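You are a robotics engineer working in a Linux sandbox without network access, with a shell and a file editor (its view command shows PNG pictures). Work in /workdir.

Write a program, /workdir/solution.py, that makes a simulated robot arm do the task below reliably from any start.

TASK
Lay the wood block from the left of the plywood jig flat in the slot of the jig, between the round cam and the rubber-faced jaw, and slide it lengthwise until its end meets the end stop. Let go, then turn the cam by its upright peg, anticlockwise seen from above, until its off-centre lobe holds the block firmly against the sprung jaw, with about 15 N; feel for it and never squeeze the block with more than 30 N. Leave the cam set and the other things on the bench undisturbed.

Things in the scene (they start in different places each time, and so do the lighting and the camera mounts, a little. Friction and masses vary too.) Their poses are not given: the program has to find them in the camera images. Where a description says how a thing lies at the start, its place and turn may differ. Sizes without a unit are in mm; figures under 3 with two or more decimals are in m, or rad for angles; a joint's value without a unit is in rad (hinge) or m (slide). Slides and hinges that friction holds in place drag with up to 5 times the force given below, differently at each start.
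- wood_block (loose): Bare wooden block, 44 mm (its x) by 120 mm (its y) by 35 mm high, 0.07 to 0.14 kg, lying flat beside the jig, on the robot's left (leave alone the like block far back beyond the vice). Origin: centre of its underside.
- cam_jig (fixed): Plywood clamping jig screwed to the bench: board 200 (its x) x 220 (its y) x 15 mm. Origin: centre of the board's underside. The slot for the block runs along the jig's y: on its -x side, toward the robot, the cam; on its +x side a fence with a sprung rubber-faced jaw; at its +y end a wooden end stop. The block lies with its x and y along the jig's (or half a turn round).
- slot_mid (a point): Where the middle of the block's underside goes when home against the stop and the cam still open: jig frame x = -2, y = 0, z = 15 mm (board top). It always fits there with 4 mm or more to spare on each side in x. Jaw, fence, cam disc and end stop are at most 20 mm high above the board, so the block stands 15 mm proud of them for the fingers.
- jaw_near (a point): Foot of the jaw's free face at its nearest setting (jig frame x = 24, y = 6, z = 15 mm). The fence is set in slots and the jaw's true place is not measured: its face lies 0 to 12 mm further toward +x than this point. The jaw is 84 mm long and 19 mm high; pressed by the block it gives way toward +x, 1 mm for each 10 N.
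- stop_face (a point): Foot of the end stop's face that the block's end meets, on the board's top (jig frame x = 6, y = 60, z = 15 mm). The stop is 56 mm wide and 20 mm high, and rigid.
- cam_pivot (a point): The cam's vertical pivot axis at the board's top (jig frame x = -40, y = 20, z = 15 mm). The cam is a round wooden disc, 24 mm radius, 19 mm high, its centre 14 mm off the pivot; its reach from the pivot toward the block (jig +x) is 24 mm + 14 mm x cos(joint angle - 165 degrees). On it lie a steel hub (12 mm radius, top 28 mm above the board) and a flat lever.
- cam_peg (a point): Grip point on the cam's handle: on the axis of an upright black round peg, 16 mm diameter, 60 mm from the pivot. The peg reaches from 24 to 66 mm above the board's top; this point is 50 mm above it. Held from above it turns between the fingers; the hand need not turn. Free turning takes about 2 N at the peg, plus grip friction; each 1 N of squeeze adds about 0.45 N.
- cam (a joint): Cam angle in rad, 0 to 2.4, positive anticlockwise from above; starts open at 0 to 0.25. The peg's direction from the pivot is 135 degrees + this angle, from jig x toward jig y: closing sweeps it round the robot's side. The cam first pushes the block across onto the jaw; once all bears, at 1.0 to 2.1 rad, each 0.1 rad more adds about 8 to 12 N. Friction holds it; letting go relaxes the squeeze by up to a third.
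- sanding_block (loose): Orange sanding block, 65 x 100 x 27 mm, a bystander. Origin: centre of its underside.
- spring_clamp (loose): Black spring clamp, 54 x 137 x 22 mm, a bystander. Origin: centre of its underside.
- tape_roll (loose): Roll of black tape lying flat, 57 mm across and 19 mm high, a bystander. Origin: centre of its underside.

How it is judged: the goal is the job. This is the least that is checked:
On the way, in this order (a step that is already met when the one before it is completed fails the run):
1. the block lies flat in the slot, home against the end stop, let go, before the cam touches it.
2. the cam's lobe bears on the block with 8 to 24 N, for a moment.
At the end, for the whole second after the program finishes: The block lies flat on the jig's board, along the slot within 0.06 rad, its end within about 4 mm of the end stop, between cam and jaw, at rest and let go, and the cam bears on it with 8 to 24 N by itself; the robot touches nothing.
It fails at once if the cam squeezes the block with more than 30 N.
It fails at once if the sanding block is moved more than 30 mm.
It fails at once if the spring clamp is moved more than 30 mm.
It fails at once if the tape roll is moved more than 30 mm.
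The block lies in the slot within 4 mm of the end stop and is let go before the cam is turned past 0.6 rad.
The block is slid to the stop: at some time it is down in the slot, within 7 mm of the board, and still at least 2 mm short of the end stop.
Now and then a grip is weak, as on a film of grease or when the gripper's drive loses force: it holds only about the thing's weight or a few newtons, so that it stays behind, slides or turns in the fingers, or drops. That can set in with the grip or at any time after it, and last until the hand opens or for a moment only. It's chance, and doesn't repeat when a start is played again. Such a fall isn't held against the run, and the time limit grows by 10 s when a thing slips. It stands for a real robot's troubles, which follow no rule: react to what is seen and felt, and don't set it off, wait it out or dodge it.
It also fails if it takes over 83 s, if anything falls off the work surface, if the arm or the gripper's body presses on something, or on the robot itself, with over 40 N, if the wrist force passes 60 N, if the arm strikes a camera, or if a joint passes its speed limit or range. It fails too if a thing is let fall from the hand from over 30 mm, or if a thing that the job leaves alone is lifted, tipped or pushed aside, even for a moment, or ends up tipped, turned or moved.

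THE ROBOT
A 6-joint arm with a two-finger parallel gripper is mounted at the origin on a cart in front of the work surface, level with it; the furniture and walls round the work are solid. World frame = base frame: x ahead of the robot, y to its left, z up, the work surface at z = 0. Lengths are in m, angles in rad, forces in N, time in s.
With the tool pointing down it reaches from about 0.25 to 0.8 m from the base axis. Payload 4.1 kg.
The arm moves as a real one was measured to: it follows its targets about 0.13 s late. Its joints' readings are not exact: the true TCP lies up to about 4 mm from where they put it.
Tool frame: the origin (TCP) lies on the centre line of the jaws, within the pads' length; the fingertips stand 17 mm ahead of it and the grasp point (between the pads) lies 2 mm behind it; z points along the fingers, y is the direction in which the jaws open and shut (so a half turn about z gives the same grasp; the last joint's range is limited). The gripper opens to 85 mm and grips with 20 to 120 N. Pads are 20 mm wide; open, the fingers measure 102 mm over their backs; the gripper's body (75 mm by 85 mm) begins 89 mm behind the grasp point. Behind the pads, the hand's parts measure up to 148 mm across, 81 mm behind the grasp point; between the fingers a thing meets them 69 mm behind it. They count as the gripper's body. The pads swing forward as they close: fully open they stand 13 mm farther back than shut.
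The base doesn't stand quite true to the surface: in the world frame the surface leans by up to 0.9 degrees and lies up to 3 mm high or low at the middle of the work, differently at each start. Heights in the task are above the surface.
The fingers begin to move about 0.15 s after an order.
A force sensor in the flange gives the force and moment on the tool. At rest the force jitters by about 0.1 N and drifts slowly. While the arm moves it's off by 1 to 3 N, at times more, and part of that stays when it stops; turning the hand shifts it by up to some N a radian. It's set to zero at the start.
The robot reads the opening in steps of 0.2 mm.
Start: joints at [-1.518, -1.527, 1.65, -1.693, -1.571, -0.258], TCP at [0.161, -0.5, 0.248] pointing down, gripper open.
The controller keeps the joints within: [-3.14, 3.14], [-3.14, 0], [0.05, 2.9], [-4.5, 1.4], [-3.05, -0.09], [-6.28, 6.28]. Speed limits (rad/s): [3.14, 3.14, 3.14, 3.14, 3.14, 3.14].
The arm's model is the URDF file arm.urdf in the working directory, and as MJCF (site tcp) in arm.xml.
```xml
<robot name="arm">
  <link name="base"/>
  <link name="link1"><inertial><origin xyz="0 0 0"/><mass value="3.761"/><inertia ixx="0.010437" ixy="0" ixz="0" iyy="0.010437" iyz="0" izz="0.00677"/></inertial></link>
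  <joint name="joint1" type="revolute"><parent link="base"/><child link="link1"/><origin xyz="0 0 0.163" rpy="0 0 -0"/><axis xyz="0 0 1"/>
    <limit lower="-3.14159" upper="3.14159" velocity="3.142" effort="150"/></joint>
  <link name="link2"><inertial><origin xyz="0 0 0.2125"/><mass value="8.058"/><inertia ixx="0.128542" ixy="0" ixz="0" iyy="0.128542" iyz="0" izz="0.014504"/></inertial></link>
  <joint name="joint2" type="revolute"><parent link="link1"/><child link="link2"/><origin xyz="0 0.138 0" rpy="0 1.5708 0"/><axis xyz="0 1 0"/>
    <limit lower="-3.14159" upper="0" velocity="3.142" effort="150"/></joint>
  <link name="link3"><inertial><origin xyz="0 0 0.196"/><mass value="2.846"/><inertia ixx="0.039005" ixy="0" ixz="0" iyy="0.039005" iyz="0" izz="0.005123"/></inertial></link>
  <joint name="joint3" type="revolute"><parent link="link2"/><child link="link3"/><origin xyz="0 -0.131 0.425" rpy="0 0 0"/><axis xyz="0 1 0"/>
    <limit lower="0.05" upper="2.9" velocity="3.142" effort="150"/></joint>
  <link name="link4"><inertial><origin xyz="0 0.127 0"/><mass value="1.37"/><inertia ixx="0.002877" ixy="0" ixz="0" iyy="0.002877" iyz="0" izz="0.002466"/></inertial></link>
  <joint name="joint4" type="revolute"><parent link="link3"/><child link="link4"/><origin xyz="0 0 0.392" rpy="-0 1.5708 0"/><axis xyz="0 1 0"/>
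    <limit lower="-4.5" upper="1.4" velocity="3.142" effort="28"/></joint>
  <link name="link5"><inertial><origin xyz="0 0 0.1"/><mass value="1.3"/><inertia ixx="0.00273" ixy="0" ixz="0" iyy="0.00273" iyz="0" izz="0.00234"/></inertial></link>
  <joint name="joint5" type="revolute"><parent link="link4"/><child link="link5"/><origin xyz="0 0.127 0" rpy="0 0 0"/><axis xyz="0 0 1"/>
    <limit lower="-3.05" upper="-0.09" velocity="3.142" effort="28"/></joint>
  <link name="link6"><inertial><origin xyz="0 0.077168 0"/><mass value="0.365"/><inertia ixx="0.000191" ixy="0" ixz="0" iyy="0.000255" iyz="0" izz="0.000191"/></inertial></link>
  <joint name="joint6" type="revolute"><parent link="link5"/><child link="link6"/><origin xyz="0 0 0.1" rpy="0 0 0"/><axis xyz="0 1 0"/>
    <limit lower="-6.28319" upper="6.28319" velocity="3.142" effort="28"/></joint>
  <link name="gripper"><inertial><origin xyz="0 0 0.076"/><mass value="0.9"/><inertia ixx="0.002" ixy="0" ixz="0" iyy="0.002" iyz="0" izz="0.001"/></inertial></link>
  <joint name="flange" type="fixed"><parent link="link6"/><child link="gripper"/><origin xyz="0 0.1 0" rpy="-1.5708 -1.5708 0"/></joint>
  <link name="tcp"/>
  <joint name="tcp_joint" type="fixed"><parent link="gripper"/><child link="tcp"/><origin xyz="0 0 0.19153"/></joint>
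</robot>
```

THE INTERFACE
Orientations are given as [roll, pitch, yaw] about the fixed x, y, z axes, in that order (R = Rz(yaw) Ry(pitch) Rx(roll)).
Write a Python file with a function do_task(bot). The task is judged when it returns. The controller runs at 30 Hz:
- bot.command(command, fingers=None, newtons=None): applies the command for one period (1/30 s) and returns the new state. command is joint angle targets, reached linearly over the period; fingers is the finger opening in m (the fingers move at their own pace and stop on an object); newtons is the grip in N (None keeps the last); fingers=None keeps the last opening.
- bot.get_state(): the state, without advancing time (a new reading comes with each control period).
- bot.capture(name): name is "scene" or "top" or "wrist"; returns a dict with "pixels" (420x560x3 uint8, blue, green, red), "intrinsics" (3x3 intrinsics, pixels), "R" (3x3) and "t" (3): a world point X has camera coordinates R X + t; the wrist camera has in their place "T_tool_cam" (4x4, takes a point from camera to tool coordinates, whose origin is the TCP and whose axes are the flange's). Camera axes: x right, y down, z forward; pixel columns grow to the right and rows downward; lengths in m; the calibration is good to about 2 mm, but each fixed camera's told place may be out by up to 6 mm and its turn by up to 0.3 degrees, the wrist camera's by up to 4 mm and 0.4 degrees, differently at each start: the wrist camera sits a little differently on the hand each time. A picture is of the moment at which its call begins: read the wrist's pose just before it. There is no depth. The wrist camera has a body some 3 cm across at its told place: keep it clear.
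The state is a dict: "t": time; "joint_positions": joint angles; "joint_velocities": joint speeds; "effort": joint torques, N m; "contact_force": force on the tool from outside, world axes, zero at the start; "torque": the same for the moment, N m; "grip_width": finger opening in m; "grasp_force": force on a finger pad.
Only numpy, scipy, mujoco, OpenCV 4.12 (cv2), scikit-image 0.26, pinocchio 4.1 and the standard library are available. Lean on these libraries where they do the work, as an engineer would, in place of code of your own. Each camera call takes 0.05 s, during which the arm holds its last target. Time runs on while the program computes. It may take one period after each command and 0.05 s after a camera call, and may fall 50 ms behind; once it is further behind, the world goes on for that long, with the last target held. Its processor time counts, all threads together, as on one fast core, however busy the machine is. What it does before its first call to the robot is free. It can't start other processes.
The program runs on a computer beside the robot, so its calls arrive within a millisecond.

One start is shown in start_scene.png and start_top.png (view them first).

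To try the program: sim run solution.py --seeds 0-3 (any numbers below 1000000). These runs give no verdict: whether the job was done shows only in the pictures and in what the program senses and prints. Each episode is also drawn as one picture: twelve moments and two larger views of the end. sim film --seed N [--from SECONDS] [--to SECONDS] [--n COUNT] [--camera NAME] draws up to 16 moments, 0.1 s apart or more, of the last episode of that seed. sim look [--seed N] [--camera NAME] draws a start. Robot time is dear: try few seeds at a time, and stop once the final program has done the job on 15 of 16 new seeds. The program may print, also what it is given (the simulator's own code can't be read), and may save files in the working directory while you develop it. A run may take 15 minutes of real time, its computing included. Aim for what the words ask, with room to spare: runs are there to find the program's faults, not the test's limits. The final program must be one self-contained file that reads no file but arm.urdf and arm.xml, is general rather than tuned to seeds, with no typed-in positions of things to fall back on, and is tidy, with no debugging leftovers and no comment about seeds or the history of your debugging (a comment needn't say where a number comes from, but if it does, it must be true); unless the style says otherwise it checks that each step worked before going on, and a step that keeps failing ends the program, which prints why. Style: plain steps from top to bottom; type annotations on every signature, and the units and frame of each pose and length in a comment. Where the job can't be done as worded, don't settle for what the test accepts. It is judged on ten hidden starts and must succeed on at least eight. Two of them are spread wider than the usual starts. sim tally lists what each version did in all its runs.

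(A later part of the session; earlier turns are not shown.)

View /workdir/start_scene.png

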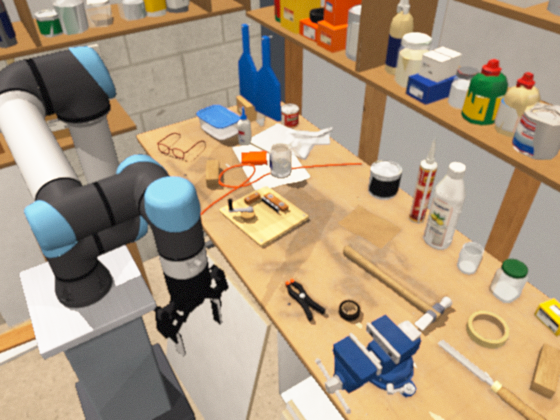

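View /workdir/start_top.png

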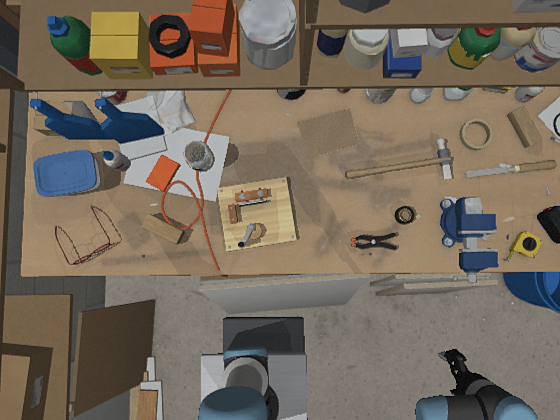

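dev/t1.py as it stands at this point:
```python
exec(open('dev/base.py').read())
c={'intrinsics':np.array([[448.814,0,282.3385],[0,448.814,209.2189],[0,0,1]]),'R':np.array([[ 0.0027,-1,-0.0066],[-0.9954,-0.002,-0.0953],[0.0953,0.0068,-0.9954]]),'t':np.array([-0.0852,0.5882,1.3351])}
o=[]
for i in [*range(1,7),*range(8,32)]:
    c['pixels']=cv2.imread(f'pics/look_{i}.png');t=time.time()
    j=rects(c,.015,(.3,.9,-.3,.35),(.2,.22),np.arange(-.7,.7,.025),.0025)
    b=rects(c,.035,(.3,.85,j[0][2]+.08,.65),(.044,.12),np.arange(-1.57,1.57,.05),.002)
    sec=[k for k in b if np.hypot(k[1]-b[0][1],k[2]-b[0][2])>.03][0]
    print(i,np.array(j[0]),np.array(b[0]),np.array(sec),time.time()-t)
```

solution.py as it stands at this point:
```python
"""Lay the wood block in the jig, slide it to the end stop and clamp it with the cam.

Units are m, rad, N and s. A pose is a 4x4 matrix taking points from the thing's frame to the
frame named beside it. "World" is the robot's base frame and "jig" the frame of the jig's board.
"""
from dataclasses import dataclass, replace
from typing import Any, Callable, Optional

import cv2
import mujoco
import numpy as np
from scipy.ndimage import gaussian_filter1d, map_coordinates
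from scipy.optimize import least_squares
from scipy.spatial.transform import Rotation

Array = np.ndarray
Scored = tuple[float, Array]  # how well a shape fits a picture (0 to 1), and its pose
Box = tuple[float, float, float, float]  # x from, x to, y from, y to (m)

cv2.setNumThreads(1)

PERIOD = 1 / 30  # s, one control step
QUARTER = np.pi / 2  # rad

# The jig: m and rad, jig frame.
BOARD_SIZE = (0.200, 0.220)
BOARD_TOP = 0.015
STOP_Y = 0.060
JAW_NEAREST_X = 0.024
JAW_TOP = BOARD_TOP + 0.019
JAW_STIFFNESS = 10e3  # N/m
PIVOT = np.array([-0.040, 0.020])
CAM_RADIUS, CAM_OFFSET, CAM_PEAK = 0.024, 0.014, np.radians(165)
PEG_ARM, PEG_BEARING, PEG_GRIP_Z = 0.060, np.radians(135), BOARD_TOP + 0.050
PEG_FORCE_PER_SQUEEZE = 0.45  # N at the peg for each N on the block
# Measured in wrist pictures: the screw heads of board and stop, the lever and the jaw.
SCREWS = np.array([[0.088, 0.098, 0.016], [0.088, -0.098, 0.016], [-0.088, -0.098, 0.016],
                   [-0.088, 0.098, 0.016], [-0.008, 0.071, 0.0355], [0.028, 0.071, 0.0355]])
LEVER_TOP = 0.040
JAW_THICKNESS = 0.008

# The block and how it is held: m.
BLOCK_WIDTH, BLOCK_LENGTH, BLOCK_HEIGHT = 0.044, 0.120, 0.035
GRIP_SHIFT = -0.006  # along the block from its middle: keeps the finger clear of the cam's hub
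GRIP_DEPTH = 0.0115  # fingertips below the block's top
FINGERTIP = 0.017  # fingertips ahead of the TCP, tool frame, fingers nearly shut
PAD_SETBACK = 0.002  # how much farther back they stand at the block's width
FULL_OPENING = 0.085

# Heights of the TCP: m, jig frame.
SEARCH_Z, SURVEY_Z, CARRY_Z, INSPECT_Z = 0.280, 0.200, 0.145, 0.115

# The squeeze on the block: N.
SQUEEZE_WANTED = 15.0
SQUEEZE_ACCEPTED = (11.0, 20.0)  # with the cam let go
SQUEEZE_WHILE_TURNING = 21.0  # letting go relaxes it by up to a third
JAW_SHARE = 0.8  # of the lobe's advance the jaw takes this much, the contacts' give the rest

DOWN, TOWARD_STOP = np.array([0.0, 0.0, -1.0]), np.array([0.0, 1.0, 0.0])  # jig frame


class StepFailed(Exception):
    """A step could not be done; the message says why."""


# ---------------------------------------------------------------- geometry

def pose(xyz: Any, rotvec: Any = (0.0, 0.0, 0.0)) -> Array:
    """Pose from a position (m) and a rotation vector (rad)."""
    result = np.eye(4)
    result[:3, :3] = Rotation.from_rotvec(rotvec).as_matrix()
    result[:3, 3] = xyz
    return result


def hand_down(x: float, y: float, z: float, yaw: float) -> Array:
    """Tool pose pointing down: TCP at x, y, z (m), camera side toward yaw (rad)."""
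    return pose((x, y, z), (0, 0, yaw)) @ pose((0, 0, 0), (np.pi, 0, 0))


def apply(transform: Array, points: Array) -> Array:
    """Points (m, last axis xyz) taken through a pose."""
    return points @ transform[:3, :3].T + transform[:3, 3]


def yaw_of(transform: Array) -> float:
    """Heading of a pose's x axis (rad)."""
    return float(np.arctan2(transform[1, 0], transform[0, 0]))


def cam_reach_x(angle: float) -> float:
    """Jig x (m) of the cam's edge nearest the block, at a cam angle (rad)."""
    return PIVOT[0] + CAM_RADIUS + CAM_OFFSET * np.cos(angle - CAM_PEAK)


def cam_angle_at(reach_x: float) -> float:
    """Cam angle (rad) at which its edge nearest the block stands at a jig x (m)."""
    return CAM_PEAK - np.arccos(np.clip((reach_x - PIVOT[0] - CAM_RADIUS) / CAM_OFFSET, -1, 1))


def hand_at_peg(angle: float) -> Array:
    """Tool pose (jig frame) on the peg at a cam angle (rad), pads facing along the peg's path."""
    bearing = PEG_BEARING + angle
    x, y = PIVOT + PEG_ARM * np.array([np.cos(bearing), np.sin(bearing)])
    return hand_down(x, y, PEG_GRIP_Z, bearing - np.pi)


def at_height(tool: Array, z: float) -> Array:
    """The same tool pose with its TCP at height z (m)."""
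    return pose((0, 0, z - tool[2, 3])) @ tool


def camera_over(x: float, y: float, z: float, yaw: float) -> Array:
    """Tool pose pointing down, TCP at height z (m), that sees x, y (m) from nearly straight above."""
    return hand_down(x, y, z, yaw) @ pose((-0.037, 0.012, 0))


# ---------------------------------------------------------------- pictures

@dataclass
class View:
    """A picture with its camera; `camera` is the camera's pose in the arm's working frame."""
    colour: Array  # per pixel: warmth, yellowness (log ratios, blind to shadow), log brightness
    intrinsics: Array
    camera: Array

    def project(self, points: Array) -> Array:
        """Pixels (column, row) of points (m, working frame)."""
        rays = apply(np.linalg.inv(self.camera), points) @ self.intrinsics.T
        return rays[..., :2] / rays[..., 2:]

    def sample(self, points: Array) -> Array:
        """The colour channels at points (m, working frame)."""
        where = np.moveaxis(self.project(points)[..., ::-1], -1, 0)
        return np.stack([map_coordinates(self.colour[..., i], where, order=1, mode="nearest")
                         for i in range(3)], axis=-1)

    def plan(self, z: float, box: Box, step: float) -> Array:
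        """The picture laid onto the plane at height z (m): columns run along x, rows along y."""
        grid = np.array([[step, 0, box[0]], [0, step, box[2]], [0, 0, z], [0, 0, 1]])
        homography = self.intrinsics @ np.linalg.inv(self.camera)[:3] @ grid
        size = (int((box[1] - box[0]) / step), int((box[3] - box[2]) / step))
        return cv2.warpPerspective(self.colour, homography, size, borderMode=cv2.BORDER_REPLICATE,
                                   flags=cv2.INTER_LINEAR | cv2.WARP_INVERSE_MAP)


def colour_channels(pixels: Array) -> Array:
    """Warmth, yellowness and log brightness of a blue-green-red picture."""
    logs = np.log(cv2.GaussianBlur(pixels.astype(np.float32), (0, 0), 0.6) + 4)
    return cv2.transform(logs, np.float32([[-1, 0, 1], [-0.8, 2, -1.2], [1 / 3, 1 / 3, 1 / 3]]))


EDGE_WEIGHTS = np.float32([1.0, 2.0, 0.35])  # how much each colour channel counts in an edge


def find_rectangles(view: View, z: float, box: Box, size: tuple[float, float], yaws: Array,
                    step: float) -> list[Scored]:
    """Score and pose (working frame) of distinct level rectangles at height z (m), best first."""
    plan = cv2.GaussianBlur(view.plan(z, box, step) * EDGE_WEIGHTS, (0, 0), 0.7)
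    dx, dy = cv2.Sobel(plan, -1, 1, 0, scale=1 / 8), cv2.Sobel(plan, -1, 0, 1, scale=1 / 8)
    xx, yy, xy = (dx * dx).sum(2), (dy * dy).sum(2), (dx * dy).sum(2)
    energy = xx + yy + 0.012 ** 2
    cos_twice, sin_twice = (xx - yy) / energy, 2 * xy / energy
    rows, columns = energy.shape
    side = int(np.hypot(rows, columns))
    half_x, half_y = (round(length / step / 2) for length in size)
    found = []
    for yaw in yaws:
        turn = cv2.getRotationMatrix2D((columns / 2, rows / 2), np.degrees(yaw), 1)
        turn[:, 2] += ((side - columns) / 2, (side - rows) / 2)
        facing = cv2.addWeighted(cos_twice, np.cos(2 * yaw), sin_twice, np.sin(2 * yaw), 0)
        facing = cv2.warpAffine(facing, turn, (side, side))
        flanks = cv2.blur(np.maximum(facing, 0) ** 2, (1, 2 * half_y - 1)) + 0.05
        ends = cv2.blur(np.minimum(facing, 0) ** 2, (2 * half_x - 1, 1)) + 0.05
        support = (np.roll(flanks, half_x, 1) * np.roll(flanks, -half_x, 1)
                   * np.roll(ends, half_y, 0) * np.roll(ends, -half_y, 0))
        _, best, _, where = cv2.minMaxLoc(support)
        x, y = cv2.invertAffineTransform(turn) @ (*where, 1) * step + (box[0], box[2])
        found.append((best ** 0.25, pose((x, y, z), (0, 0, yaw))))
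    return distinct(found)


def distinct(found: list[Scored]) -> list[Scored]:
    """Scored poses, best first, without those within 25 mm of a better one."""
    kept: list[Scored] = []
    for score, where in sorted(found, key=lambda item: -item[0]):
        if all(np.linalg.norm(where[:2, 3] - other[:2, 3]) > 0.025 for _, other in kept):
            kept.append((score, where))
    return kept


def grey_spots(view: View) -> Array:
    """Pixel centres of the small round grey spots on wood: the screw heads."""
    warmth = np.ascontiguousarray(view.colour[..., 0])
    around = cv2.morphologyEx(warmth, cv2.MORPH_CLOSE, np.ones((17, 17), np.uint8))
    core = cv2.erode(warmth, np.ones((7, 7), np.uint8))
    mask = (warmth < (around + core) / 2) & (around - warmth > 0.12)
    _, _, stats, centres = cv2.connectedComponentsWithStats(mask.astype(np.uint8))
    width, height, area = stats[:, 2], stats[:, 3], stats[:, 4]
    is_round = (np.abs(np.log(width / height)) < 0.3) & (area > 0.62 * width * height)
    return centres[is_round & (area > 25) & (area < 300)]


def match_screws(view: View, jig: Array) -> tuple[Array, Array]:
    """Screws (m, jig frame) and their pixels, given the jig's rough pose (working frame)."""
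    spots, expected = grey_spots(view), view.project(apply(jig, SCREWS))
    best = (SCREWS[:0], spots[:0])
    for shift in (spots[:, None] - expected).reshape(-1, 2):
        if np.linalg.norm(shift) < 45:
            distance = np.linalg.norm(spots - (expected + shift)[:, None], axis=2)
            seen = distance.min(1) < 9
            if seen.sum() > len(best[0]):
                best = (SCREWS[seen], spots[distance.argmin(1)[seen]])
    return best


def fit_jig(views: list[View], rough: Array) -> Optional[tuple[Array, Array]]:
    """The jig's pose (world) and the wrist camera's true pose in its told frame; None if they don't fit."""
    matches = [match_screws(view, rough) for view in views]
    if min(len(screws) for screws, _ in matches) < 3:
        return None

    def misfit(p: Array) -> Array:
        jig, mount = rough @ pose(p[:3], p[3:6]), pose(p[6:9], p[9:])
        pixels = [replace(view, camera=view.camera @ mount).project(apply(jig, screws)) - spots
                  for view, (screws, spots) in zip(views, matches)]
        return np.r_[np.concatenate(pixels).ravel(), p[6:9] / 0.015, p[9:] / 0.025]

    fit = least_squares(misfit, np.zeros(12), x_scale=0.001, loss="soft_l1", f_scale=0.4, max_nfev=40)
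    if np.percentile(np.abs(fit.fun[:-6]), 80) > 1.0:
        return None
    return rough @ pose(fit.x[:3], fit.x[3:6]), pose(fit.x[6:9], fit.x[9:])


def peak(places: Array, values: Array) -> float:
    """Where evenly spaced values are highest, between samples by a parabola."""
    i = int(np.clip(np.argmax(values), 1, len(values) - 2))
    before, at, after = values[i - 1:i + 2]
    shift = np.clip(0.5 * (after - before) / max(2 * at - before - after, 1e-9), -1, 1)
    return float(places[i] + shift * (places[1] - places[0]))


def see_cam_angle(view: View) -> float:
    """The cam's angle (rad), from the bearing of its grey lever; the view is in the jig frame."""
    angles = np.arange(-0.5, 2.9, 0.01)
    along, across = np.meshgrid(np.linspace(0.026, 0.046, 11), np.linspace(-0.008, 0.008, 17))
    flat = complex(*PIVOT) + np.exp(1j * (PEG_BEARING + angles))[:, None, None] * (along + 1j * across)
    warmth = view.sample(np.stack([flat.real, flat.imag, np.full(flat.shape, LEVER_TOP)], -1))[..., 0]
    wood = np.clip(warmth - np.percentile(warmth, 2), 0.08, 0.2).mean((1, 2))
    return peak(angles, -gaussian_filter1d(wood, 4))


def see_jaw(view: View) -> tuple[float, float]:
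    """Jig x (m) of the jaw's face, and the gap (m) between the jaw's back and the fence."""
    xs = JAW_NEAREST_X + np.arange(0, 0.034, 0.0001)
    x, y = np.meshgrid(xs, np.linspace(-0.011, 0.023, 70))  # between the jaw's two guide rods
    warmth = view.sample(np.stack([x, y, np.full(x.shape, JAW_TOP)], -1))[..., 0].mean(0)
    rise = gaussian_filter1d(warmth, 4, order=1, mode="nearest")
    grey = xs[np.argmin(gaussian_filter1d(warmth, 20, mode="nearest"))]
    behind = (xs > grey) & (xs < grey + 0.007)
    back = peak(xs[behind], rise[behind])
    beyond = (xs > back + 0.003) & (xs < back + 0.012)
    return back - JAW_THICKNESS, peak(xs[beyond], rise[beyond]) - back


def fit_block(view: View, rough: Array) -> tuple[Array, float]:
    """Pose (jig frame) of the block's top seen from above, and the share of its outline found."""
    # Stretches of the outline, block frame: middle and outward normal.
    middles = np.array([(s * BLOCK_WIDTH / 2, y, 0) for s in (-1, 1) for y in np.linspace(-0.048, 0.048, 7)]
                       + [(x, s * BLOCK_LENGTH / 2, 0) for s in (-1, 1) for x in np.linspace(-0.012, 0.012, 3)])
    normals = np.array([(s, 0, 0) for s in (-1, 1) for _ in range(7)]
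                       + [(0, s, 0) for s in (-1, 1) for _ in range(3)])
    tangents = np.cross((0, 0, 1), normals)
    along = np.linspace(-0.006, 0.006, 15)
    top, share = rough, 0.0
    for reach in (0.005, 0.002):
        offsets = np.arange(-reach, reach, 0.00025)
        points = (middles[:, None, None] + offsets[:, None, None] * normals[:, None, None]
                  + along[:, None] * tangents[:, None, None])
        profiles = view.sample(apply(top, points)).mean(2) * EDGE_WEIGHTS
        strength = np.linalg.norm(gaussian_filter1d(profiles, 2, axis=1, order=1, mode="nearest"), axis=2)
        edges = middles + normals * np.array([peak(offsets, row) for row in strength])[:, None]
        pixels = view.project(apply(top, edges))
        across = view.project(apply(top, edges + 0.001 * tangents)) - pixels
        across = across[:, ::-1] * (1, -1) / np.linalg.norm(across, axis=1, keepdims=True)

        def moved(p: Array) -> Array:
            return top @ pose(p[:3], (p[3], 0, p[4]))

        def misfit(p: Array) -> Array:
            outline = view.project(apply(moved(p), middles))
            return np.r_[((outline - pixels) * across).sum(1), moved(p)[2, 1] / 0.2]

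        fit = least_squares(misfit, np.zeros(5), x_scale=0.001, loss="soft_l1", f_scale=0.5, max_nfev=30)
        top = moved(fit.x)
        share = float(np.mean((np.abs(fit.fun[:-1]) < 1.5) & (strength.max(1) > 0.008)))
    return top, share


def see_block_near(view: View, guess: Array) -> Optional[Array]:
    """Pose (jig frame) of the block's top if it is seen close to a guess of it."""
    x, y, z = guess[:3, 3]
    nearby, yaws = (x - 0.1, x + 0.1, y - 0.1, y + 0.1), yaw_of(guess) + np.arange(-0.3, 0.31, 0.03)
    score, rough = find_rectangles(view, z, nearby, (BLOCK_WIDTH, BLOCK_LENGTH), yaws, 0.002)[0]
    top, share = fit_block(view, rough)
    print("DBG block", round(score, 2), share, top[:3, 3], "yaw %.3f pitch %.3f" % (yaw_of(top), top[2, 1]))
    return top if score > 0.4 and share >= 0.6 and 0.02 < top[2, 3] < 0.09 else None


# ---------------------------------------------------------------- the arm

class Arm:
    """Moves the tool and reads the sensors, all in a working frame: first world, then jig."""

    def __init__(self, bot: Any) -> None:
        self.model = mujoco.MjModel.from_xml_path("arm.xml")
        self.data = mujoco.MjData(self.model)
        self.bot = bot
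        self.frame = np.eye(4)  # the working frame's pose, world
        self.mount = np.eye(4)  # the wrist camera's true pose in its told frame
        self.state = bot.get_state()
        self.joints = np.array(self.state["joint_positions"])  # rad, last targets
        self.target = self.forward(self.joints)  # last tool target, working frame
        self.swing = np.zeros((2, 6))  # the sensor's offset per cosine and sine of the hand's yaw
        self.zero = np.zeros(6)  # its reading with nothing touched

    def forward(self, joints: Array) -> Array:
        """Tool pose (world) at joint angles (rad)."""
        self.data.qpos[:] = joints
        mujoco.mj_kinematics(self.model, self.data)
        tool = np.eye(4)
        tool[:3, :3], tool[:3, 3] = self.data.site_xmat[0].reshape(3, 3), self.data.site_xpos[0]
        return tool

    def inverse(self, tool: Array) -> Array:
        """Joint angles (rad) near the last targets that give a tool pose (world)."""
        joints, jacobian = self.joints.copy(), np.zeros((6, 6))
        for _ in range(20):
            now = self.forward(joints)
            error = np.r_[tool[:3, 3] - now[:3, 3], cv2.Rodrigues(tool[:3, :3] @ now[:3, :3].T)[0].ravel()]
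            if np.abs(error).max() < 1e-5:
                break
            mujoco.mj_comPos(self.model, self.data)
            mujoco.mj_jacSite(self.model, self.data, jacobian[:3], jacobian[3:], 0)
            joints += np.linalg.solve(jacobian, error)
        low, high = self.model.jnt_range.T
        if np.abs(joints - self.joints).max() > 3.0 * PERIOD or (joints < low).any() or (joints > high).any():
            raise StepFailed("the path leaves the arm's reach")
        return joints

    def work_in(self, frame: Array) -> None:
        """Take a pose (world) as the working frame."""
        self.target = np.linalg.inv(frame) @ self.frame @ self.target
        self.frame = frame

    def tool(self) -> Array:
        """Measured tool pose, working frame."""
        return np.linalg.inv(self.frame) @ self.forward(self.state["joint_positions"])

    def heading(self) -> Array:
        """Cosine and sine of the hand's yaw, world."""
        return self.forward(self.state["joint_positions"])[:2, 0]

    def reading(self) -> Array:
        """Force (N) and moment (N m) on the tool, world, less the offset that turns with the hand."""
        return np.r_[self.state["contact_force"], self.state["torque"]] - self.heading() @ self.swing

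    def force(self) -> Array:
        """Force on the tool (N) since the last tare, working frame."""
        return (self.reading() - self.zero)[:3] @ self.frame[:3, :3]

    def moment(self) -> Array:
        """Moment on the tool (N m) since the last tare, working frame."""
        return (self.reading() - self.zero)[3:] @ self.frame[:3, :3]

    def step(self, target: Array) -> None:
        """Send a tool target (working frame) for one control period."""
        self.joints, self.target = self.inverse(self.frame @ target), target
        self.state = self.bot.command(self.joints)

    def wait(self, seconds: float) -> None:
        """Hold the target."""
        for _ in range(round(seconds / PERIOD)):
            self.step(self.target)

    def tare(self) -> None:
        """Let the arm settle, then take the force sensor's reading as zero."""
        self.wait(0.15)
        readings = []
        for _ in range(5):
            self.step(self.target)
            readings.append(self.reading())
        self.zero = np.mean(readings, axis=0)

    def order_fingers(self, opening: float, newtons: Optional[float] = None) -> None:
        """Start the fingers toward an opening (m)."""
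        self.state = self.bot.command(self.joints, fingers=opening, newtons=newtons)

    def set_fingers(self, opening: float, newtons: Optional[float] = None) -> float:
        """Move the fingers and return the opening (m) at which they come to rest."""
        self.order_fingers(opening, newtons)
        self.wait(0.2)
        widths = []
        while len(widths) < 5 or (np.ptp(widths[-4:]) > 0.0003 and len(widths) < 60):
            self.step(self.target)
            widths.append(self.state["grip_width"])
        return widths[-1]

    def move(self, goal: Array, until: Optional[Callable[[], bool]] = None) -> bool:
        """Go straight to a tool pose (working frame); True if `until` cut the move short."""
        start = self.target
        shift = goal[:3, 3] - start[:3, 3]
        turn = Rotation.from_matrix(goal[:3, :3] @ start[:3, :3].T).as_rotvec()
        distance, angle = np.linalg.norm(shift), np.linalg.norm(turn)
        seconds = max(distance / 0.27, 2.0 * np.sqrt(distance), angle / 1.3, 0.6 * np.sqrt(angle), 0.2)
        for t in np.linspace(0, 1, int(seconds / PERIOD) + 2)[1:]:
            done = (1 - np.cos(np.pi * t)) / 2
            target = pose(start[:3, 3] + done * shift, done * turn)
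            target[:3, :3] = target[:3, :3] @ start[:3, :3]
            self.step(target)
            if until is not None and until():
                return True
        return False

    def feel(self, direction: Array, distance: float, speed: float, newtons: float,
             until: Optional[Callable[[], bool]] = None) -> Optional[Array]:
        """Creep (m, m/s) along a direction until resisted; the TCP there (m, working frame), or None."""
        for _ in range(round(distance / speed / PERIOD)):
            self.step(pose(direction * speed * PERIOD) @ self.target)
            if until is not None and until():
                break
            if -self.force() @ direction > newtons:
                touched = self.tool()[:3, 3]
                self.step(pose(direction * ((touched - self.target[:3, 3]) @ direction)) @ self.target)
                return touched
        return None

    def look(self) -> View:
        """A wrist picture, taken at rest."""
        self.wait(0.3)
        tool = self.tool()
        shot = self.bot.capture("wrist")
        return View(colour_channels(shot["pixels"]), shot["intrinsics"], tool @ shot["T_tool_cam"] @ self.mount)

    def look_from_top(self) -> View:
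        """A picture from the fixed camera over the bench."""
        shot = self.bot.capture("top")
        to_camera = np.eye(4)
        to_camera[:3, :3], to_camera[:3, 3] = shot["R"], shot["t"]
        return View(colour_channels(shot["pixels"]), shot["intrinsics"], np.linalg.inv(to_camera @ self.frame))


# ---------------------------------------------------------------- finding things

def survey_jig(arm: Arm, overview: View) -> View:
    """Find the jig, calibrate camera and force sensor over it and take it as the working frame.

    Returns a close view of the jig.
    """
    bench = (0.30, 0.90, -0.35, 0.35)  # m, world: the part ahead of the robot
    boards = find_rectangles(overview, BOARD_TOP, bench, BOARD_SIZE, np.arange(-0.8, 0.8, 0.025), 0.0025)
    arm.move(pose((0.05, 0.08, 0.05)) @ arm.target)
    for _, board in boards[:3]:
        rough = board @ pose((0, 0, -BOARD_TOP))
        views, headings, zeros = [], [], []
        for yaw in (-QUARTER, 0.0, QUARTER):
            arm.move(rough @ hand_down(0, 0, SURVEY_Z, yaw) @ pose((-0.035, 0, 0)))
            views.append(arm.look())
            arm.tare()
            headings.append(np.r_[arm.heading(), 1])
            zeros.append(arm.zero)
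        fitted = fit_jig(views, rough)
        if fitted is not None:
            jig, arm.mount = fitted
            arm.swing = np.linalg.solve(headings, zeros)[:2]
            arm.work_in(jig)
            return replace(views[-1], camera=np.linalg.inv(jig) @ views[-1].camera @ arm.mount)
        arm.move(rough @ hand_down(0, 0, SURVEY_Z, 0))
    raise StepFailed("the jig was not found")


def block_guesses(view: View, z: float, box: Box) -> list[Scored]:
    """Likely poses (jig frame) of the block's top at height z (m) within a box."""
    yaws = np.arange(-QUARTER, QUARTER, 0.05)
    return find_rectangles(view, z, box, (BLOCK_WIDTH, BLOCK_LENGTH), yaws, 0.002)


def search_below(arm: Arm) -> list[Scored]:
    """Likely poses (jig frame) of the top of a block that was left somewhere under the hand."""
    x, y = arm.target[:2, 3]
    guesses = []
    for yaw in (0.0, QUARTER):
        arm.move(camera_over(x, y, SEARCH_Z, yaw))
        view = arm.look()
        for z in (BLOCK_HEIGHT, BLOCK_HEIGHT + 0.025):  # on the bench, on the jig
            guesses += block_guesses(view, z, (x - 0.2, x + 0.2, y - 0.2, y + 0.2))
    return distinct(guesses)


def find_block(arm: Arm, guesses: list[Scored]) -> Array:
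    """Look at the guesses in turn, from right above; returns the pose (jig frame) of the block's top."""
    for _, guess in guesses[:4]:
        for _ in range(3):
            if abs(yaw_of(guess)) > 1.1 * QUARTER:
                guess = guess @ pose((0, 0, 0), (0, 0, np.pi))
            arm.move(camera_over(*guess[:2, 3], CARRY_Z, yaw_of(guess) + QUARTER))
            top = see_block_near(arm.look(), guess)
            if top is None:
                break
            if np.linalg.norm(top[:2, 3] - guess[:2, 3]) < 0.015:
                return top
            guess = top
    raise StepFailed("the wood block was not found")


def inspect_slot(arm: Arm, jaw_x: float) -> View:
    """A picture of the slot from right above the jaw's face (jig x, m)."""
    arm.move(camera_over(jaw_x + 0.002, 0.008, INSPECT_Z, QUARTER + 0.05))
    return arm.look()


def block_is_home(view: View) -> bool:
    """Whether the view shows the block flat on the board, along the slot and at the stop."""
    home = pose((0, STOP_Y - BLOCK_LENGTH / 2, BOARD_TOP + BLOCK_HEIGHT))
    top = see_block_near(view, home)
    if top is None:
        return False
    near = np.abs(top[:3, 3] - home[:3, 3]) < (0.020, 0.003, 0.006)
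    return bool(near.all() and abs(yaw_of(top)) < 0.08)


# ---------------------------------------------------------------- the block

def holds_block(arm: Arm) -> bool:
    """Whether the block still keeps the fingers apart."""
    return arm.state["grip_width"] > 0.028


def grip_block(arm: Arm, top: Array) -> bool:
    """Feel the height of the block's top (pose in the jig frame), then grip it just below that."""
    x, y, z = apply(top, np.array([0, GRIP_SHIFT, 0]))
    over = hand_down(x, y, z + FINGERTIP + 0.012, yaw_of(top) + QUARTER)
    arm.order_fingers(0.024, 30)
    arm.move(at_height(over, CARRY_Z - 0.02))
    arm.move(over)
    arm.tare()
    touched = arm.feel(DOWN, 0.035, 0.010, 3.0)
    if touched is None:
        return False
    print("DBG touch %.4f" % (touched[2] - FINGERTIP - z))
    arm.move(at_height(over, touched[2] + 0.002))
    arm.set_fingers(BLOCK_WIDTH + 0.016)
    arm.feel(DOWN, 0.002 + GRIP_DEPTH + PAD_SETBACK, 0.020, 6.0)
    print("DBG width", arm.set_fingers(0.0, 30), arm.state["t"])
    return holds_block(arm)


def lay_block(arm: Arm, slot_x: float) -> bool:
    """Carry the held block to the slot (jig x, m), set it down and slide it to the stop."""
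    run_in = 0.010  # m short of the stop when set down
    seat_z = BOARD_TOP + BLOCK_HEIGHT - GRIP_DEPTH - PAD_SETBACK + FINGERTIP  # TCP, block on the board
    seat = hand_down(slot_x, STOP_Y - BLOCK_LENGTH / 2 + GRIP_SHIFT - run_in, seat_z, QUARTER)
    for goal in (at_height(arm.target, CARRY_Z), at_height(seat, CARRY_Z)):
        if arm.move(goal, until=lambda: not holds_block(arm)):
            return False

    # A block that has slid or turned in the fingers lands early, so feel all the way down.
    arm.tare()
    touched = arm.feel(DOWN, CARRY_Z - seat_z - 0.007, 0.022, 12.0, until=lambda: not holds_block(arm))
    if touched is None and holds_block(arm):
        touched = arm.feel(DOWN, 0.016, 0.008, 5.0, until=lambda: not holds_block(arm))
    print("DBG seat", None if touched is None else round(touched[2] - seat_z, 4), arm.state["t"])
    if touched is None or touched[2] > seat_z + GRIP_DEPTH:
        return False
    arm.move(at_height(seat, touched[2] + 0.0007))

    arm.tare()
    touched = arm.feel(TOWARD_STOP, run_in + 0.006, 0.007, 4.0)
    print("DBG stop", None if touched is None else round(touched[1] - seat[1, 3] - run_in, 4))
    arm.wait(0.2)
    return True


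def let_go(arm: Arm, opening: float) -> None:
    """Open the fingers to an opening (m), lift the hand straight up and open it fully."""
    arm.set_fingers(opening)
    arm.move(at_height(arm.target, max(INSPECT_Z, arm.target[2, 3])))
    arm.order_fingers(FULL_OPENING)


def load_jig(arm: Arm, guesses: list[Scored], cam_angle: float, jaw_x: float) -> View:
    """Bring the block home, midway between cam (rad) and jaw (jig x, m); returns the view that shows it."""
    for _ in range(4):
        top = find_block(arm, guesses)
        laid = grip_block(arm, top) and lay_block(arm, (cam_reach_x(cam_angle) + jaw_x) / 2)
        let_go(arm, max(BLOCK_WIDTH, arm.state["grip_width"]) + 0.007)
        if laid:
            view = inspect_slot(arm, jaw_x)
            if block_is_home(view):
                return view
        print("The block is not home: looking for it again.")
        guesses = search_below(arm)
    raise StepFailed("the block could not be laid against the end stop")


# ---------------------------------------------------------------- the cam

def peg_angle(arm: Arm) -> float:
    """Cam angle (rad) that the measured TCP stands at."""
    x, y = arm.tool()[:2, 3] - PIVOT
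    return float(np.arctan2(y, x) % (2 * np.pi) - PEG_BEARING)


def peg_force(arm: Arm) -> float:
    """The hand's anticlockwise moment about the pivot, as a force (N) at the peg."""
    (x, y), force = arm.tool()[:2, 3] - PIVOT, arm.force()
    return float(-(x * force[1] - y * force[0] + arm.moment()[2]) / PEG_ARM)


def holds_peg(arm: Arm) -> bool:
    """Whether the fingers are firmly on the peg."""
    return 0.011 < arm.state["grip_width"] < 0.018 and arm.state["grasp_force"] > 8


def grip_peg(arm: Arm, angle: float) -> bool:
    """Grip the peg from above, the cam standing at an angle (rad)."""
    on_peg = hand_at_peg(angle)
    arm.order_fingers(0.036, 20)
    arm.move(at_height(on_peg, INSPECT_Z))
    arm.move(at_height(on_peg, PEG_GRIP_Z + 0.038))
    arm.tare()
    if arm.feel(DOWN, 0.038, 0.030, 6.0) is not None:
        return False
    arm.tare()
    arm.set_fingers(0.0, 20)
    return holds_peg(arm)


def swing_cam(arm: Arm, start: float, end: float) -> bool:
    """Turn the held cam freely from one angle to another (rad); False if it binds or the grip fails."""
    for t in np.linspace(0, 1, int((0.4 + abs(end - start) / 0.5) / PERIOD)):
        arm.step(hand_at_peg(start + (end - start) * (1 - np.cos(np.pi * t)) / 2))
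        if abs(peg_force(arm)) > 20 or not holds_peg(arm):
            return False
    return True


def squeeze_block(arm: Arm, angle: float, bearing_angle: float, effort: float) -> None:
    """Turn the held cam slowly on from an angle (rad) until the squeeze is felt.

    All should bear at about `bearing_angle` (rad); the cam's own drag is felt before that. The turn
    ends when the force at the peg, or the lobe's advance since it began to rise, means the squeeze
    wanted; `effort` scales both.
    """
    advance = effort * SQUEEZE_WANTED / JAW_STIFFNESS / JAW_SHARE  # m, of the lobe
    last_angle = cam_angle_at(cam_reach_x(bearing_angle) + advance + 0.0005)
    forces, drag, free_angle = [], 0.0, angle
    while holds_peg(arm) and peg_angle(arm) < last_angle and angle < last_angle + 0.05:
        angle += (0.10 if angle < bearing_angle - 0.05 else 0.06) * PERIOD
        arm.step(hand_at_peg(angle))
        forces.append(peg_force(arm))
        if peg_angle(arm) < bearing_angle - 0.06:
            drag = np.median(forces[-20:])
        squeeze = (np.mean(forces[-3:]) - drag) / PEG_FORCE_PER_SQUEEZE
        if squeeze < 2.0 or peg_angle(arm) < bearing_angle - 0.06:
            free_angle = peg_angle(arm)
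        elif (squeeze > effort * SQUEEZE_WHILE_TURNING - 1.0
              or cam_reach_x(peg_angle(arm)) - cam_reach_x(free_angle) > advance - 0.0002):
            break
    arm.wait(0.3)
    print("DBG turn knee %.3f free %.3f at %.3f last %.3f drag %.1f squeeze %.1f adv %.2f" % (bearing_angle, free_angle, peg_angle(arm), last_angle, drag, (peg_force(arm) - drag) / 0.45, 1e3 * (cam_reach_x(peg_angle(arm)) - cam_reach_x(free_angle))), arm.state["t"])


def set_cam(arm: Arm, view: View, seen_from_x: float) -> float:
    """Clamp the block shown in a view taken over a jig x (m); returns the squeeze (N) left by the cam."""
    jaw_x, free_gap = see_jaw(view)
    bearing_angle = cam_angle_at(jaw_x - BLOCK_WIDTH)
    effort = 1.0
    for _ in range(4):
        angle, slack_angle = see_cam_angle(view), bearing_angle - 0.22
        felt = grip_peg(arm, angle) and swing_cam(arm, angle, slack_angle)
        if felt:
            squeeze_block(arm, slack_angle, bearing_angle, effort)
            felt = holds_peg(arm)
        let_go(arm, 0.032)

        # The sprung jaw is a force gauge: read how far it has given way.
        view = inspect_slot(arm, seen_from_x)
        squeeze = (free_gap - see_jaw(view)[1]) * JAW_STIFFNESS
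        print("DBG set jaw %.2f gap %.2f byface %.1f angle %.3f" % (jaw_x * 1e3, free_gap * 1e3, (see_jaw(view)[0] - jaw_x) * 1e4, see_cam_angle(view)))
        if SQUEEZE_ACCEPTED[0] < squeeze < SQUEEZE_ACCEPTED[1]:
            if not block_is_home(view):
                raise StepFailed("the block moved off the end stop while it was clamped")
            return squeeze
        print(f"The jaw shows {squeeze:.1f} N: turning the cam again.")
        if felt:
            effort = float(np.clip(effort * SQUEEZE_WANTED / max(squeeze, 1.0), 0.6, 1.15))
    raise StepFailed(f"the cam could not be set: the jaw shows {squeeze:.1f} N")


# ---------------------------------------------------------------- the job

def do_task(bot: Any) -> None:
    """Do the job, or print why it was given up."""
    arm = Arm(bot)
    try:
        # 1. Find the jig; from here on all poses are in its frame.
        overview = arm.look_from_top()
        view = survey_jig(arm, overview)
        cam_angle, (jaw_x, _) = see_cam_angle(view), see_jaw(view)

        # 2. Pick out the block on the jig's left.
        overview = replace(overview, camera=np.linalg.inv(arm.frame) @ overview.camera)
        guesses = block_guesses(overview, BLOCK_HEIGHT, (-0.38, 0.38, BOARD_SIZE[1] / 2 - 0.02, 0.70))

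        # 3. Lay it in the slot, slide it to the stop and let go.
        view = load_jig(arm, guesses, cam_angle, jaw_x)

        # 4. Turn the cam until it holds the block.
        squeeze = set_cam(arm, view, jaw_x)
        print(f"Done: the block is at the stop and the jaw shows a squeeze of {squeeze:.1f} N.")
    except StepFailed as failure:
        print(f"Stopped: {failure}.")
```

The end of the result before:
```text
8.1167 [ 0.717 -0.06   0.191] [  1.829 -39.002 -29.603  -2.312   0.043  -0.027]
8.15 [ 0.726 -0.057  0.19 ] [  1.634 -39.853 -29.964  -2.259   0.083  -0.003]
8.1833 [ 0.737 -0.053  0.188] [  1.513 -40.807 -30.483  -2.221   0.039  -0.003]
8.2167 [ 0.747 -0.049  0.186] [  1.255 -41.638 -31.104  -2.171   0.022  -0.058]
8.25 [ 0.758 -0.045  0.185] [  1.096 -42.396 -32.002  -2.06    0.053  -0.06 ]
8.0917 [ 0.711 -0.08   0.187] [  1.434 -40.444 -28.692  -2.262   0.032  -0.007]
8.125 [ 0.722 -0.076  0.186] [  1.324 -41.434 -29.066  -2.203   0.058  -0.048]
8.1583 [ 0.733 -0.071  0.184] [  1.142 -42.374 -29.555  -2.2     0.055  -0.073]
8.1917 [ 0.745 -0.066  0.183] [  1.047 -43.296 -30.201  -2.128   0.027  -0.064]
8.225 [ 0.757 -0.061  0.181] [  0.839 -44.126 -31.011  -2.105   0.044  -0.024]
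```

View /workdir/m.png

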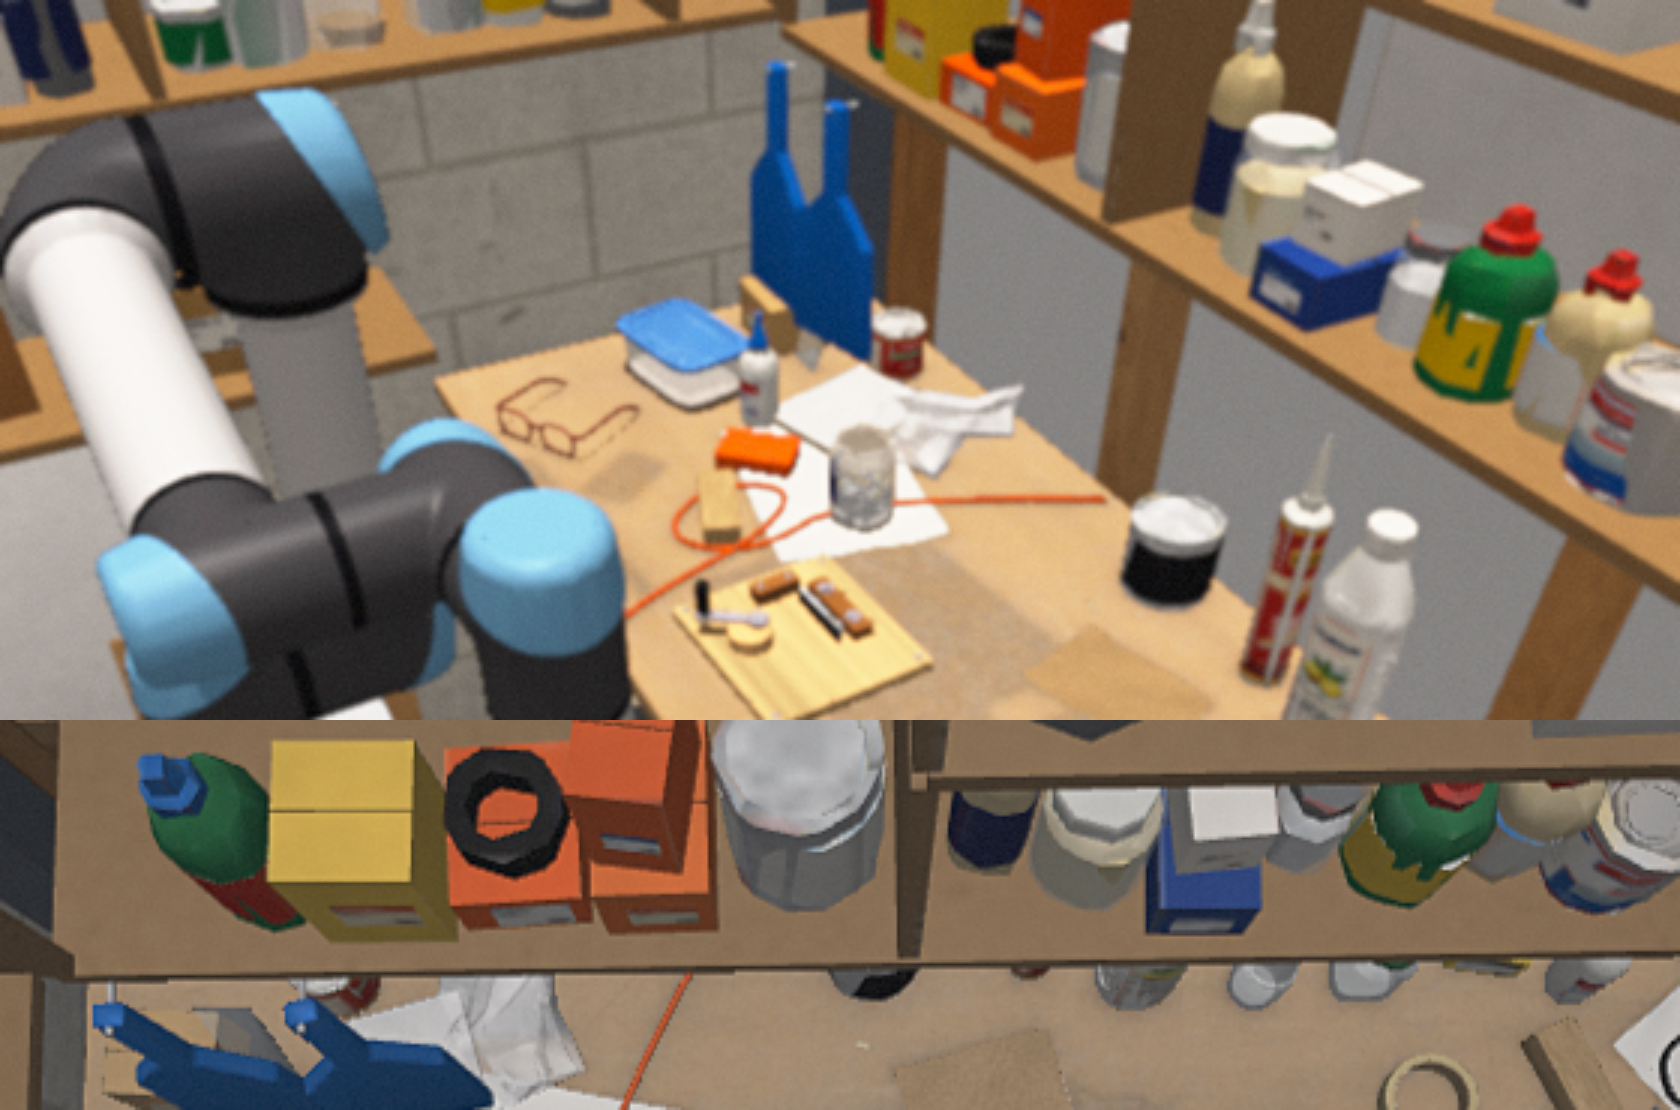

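```bash
cd /workdir; python3 -c "
exec(open('dev/ld.py').read())
np.set_printoptions(precision=3)
o=pickle.load(open('data/a_5720.pk','rb'))
P=lambda c:c['intrinsics']@np.c_[c['R'],c['t']]
for a,b in (((1115,222),(918,955-720)),((785,30),(72,975-720))):
  X=cv2.triangulatePoints(P(o['scene']),P(o['top']),np.array(a)/3.,np.array(b)/3.);print(X[:3,0]/X[3])
for a,b in (((862,442),(201,154)),((758,315),(108,156))):
  X=cv2.triangulatePoints(P(o['scene']),P(o['top']),np.array(a)/3.,np.array(b)*1.);print(X[:3,0]/X[3])
"
```

```text
[ 0.797 -0.152  0.489]
[0.793 0.443 0.482]
[0.726 0.133 0.123]
[0.717 0.383 0.169]
```

```bash
cd /workdir; head -11 dev/ed1.py | head -9 > dev/edh.py; cat dev/edh.py > dev/ed2.py; cat >> dev/ed2.py <<'E'
between("        def moved(p","    return top, share",'''        def misfit(p: Array) -> Array:
            outline = view.project(apply(top @ pose(p[:3], (0, 0, p[3])), middles))
            return ((outline - pixels) * across).sum(1)

        fit = least_squares(misfit, np.zeros(4), x_scale=0.001, loss="soft_l1", f_scale=0.5, max_nfev=30)
        top = top @ pose(fit.x[:3], (0, 0, fit.x[3]))
        share = float(np.mean((np.abs(fit.fun) < 1.5) & (strength.max(1) > 0.008)))
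''')
rep('''                    step: float) -> list[Scored]:
    """Score and pose (working frame) of distinct level rectangles at height z (m), best first."""
    plan = cv2.GaussianBlur(view.plan(z, box, step) * EDGE_WEIGHTS, (0, 0), 0.7)
    dx, dy = cv2.Sobel(plan, -1, 1, 0, scale=1 / 8), cv2.Sobel(plan, -1, 0, 1, scale=1 / 8)
''','''                    step: float, filled_with: Optional[Callable[[Array], Array]] = None) -> list[Scored]:
    """Distinct level rectangles of a size (m) at height z (m), best first; poses in the working frame.

    Each needs edges along all four sides and, if given, an inside that `filled_with` accepts.
    """
    plan = cv2.GaussianBlur(view.plan(z, box, step), (0, 0), 0.7)
    dx, dy = (cv2.Sobel(plan * EDGE_WEIGHTS, -1, *order, scale=1 / 8) for order in ((1, 0), (0, 1)))
    filled = None if filled_with is None else filled_with(plan).astype(np.float32)
''')
rep('''        _, best, _, where''','''        if filled is not None:
            support *= cv2.blur(cv2.warpAffine(filled, turn, (side, side)), (2 * half_x - 7, 2 * half_y - 7)) ** 8
        _, best, _, where''')
rep('''def find_rectangles(''','''def plain_wood(plan: Array) -> Array:
    """Where a plan view has the even colour of pale bare wood."""
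    warmth, yellowness = plan[..., 0], plan[..., 1]
    even = cv2.morphologyEx(np.ascontiguousarray(warmth), cv2.MORPH_GRADIENT, np.ones((3, 3), np.uint8)) < 0.06
    return even & (warmth > 0.2) & (warmth < 0.7) & (yellowness > -0.06) & (yellowness < 0.15)


def find_rectangles(''')
rep("(BLOCK_WIDTH, BLOCK_LENGTH), yaws, 0.002)[0]","BLOCK_SIZE, yaws, 0.002, plain_wood)[0]")
rep("(BLOCK_WIDTH, BLOCK_LENGTH), yaws, 0.002)","BLOCK_SIZE, yaws, 0.002, plain_wood)")
rep("GRIP_SHIFT =","BLOCK_SIZE = (BLOCK_WIDTH, BLOCK_LENGTH)\nGRIP_SHIFT =")
rep('"yaw %.3f pitch %.3f" % (yaw_of(top), top[2, 1])','"yaw %.3f" % yaw_of(top)')
between("def see_jaw(","def fit_block",'''def see_jaw(view: View) -> tuple[float, float]:
    """Jig x (m) of the jaw's face, and how far (m) the jaw's back is from the fence's back."""
    xs = JAW_NEAREST_X + np.arange(0, 0.064, 0.0001)
    x, y = np.meshgrid(xs, np.linspace(-0.009, 0.021, 60))  # between the guide rods and the bolts
    warmth = view.sample(np.stack([x, y, np.full(x.shape, JAW_TOP)], -1))[..., 0].mean(0)
    rise = gaussian_filter1d(warmth, 4, order=1, mode="nearest")
    grey = xs[np.argmin(gaussian_filter1d(warmth, 20, mode="nearest")[xs < JAW_NEAREST_X + 0.024])]
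    behind = (xs > grey) & (xs < grey + 0.007)
    back = peak(xs[behind], rise[behind])
    beyond = xs > back + 0.020
    return back - JAW_THICKNESS, peak(xs[beyond], -rise[beyond]) - back


''')
rep("0.280, 0.200, 0.145, 0.115","0.280, 0.200, 0.165, 0.115\nSHELF_LIMIT_X = 0.745  # m, world: with the TCP farther out, the wrist would meet the wall shelf")
rep('''        self.joints, self.target = self.inverse(self.frame @ target), target
''','''        in_world = self.frame @ target
        if in_world[0, 3] > SHELF_LIMIT_X:
            raise StepFailed("the path runs too near the shelf")
        self.joints, self.target = self.inverse(in_world), target
''')
rep('''    for _, guess in guesses[:4]:
''','''    reachable = [guess for _, guess in guesses if arm.can_reach(guess[:3, 3])]
    for guess in reachable[:4]:
''')
rep('''    def tool(self)''','''    def can_reach(self, point: Array) -> bool:
        """Whether the hand can work over a point (m, working frame)."""
        x, y, _ = apply(self.frame, point)
        return x < SHELF_LIMIT_X - 0.015 and 0.28 < np.hypot(x, y) < 0.85

    def tool(self)''')
rep('''    for _, board in boards[:3]:
''','''    for board in [board for _, board in boards if arm.can_reach(board[:3, 3])][:3]:
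''')
between("def inspect_slot","def block_is_home",'''def inspect_slot(arm: Arm) -> View:
    """A picture of the slot from right above, a little askew so that no edge follows a pixel row."""
    arm.move(camera_over(0.004, 0.006, INSPECT_Z, QUARTER + 0.05))
    return arm.look()


''')
rep("inspect_slot(arm, jaw_x)","inspect_slot(arm)")
rep("inspect_slot(arm, seen_from_x)","inspect_slot(arm)")
rep("view: View, seen_from_x: float)","view: View)")
rep("Clamp the block shown in a view taken over a jig x (m);","Clamp the block, given the view of it lying home;")
rep("set_cam(arm, view, jaw_x)","set_cam(arm, view)")
rep("    arm.move(at_height(over, CARRY_Z - 0.02))\n","    arm.move(at_height(over, CARRY_Z - 0.01))\n")
rep('''    for goal in (at_height(arm.target, CARRY_Z), at_height(seat, CARRY_Z)):''','''    hover_z = seat_z + 0.072  # even a block hanging on end is clear of the jig
    for goal in (at_height(arm.target, CARRY_Z), at_height(seat, CARRY_Z), at_height(seat, hover_z)):''')
rep("CARRY_Z - seat_z - 0.007","hover_z - seat_z - 0.007")
rep("SQUEEZE_WHILE_TURNING = 21.0","SQUEEZE_WHILE_TURNING = 22.0")
rep("effort * SQUEEZE_WHILE_TURNING - 1.0","effort * SQUEEZE_WHILE_TURNING - 3.0")
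rep("JAW_SHARE = 0.8 ","JAW_SHARE = 0.85 ")
open('solution.py','w').write(s)
E
python3 dev/ed2.py; cat > dev/t5.py <<'E'
exec(open('dev/ld.py').read())
np.set_printoptions(precision=4)
c={'intrinsics':np.array([[448.814,0,282.3385],[0,448.814,209.2189],[0,0,1]]),'R':np.array([[ 0.0027,-1,-0.0066],[-0.9954,-0.002,-0.0953],[0.0953,0.0068,-0.9954]]),'t':np.array([-0.0852,0.5882,1.3351])}
T=np.eye(4);T[:3,:3]=c['R'];T[:3,3]=c['t']
for i in [*range(1,7),*range(8,32)]:
    v=View(colour_channels(cv2.imread(f'pics/look_{i}.png')),c['intrinsics'],np.linalg.inv(T));t=time.time()
    j=find_rectangles(v,.015,(.3,.9,-.35,.35),BOARD_SIZE,np.arange(-.8,.8,.025),.0025);J=j[0][1]@pose((0,0,-.015))
    b=block_guesses(replace(v,camera=np.linalg.inv(J)@v.camera),.035,(-.38,.38,.09,.7))
    print(i,'%.2f %.2f'%(b[0][0],b[1][0]),(J@b[0][1])[:2,3],(J@b[1][1])[:2,3],round(time.time()-t,2))
for n,I in((59287,(3,5,6)),(4473,(3,5,6)),(70953,(3,5,6,7))):
  o=load(n)
  for i in I:
    v=view(o,i);print(n,i,np.array(see_jaw(v))*1e3, block_is_home(v),[(round(s,2),p[:2,3]) for s,p in block_guesses(v,.06,(-.2,.2,-.2,.2))[:2]])
E
python3 dev/t5.py
```

```text
1 0.72 0.36 [0.5025 0.2485] [1.0049 0.2431] 0.58
2 0.78 0.31 [0.6611 0.2858] [0.2783 0.3366] 0.47
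3 0.69 0.35 [0.5892 0.3517] [0.6434 0.3463] 0.48
4 0.53 0.36 [0.6083 0.2339] [0.4941 0.4987] 0.49
5 0.77 0.34 [0.4691 0.3267] [0.4583 0.521 ] 0.5
6 0.69 0.31 [0.5556 0.3582] [0.4843 0.5037] 0.53
8 0.61 0.32 [0.5228 0.2584] [0.2853 0.3329] 0.5
9 0.65 0.37 [0.5701 0.3365] [0.6092 0.1332] 0.5
10 0.71 0.31 [0.5842 0.3662] [0.4746 0.5175] 0.5
11 0.77 0.35 [0.5238 0.3488] [0.5087 0.4887] 0.48
12 0.67 0.37 [0.4649 0.2794] [0.9993 0.2899] 0.49
13 0.63 0.38 [0.5507 0.2645] [0.5911 0.223 ] 0.48
14 0.71 0.39 [0.4758 0.3492] [1.0125 0.2549] 0.47
15 0.65 0.33 [0.6394 0.368 ] [0.5004 0.5044] 0.48
16 0.69 0.33 [0.6014 0.3785] [0.4655 0.5115] 0.46
17 0.74 0.41 [0.5554 0.3102] [0.5908 0.2609] 0.47
18 0.67 0.30 [0.565  0.2403] [0.9616 0.1516] 0.47
19 0.76 0.33 [0.4966 0.3025] [0.6256 0.2287] 0.49
20 0.58 0.40 [0.5376 0.2317] [0.5492 0.2774] 0.48
21 0.75 0.36 [0.5152 0.3447] [0.9948 0.273 ] 0.53
22 0.68 0.32 [0.4594 0.2843] [0.4806 0.5319] 0.51
23 0.61 0.32 [0.622 0.33 ] [0.9318 0.1638] 0.51
24 0.79 0.33 [0.4902 0.3254] [0.8869 0.1515] 0.52
25 0.72 0.36 [0.638  0.4061] [0.534  0.5925] 0.52
26 0.76 0.36 [0.5924 0.2806] [0.6344 0.2125] 0.5
27 0.69 0.36 [0.5699 0.1796] [0.6314 0.2363] 0.54
28 0.75 0.36 [0.4725 0.2719] [0.4925 0.503 ] 0.5
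29 0.71 0.34 [0.6117 0.3772] [0.9726 0.1686] 0.55
30 0.76 0.36 [0.4896 0.2706] [0.5935 0.1279] 0.5
31 0.54 0.34 [0.5233 0.1704] [0.7251 0.0333] 0.52
DBG block 0.5 0.6 [-0.0001 -0.0027  0.048 ] yaw -0.043
59287 3 [23.8281 33.9961] True [(0.48, array([-0.0004, -0.006 ])), (0.47, array([ 0.018, -0.07 ]))]
DBG block 0.55 0.9 [-0.0005 -0.001   0.0494] yaw -0.027
59287 5 [24.0393 34.0732] True [(0.45, array([0.   , 0.002])), (0.31, array([ 0.086, -0.106]))]
DBG block 0.65 0.95 [ 0.0049 -0.0008  0.0489] yaw 0.003
59287 6 [25.5308 32.5702] True [(0.54, array([0.006 , 0.0019])), (0.31, array([0.1133, 0.0299]))]
DBG block 0.29 0.5 [ 0.0033 -0.0035  0.0521] yaw 0.005
4473 3 [27.9571 33.8687] False [(0.28, array([ 0.0019, -0.004 ])), (0.28, array([-0.1754, -0.0902]))]
DBG block 0.61 0.75 [-0.0003 -0.0008  0.0492] yaw 0.003
4473 5 [28.1894 33.9922] True [(0.46, array([0.002, 0.002])), (0.37, array([-0.002,  0.11 ]))]
DBG block 0.66 0.9 [ 0.0089 -0.0006  0.0491] yaw -0.007
4473 6 [29.6444 32.5475] True [(0.5, array([0.01  , 0.0018])), (0.37, array([-0.002,  0.11 ]))]
DBG block 0.33 0.5 [0.0065 0.0194 0.0491] yaw 0.004
70953 3 [30.8206 33.6755] False [(0.4, array([0.024, 0.122])), (0.39, array([ 0.0014, -0.028 ]))]
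DBG block 0.67 0.8 [ 0.0014 -0.0014  0.0524] yaw 0.022
70953 5 [30.6388 34.0036] True [(0.48, array([0.0019, 0.0021])), (0.36, array([ 0.046, -0.106]))]
DBG block 0.84 1.0 [ 0.0012 -0.0011  0.0509] yaw 0.014
70953 6 [31.7571 33.4474] True [(0.75, array([ 0.0021, -0.0019])), (0.44, array([-0.134,  0.02 ]))]
DBG block 0.85 1.0 [ 0.0016 -0.0013  0.0522] yaw 0.025
70953 7 [30.8901 34.1323] True [(0.73, array([0.002 , 0.0001])), (0.33, array([-0.024, -0.008]))]
```

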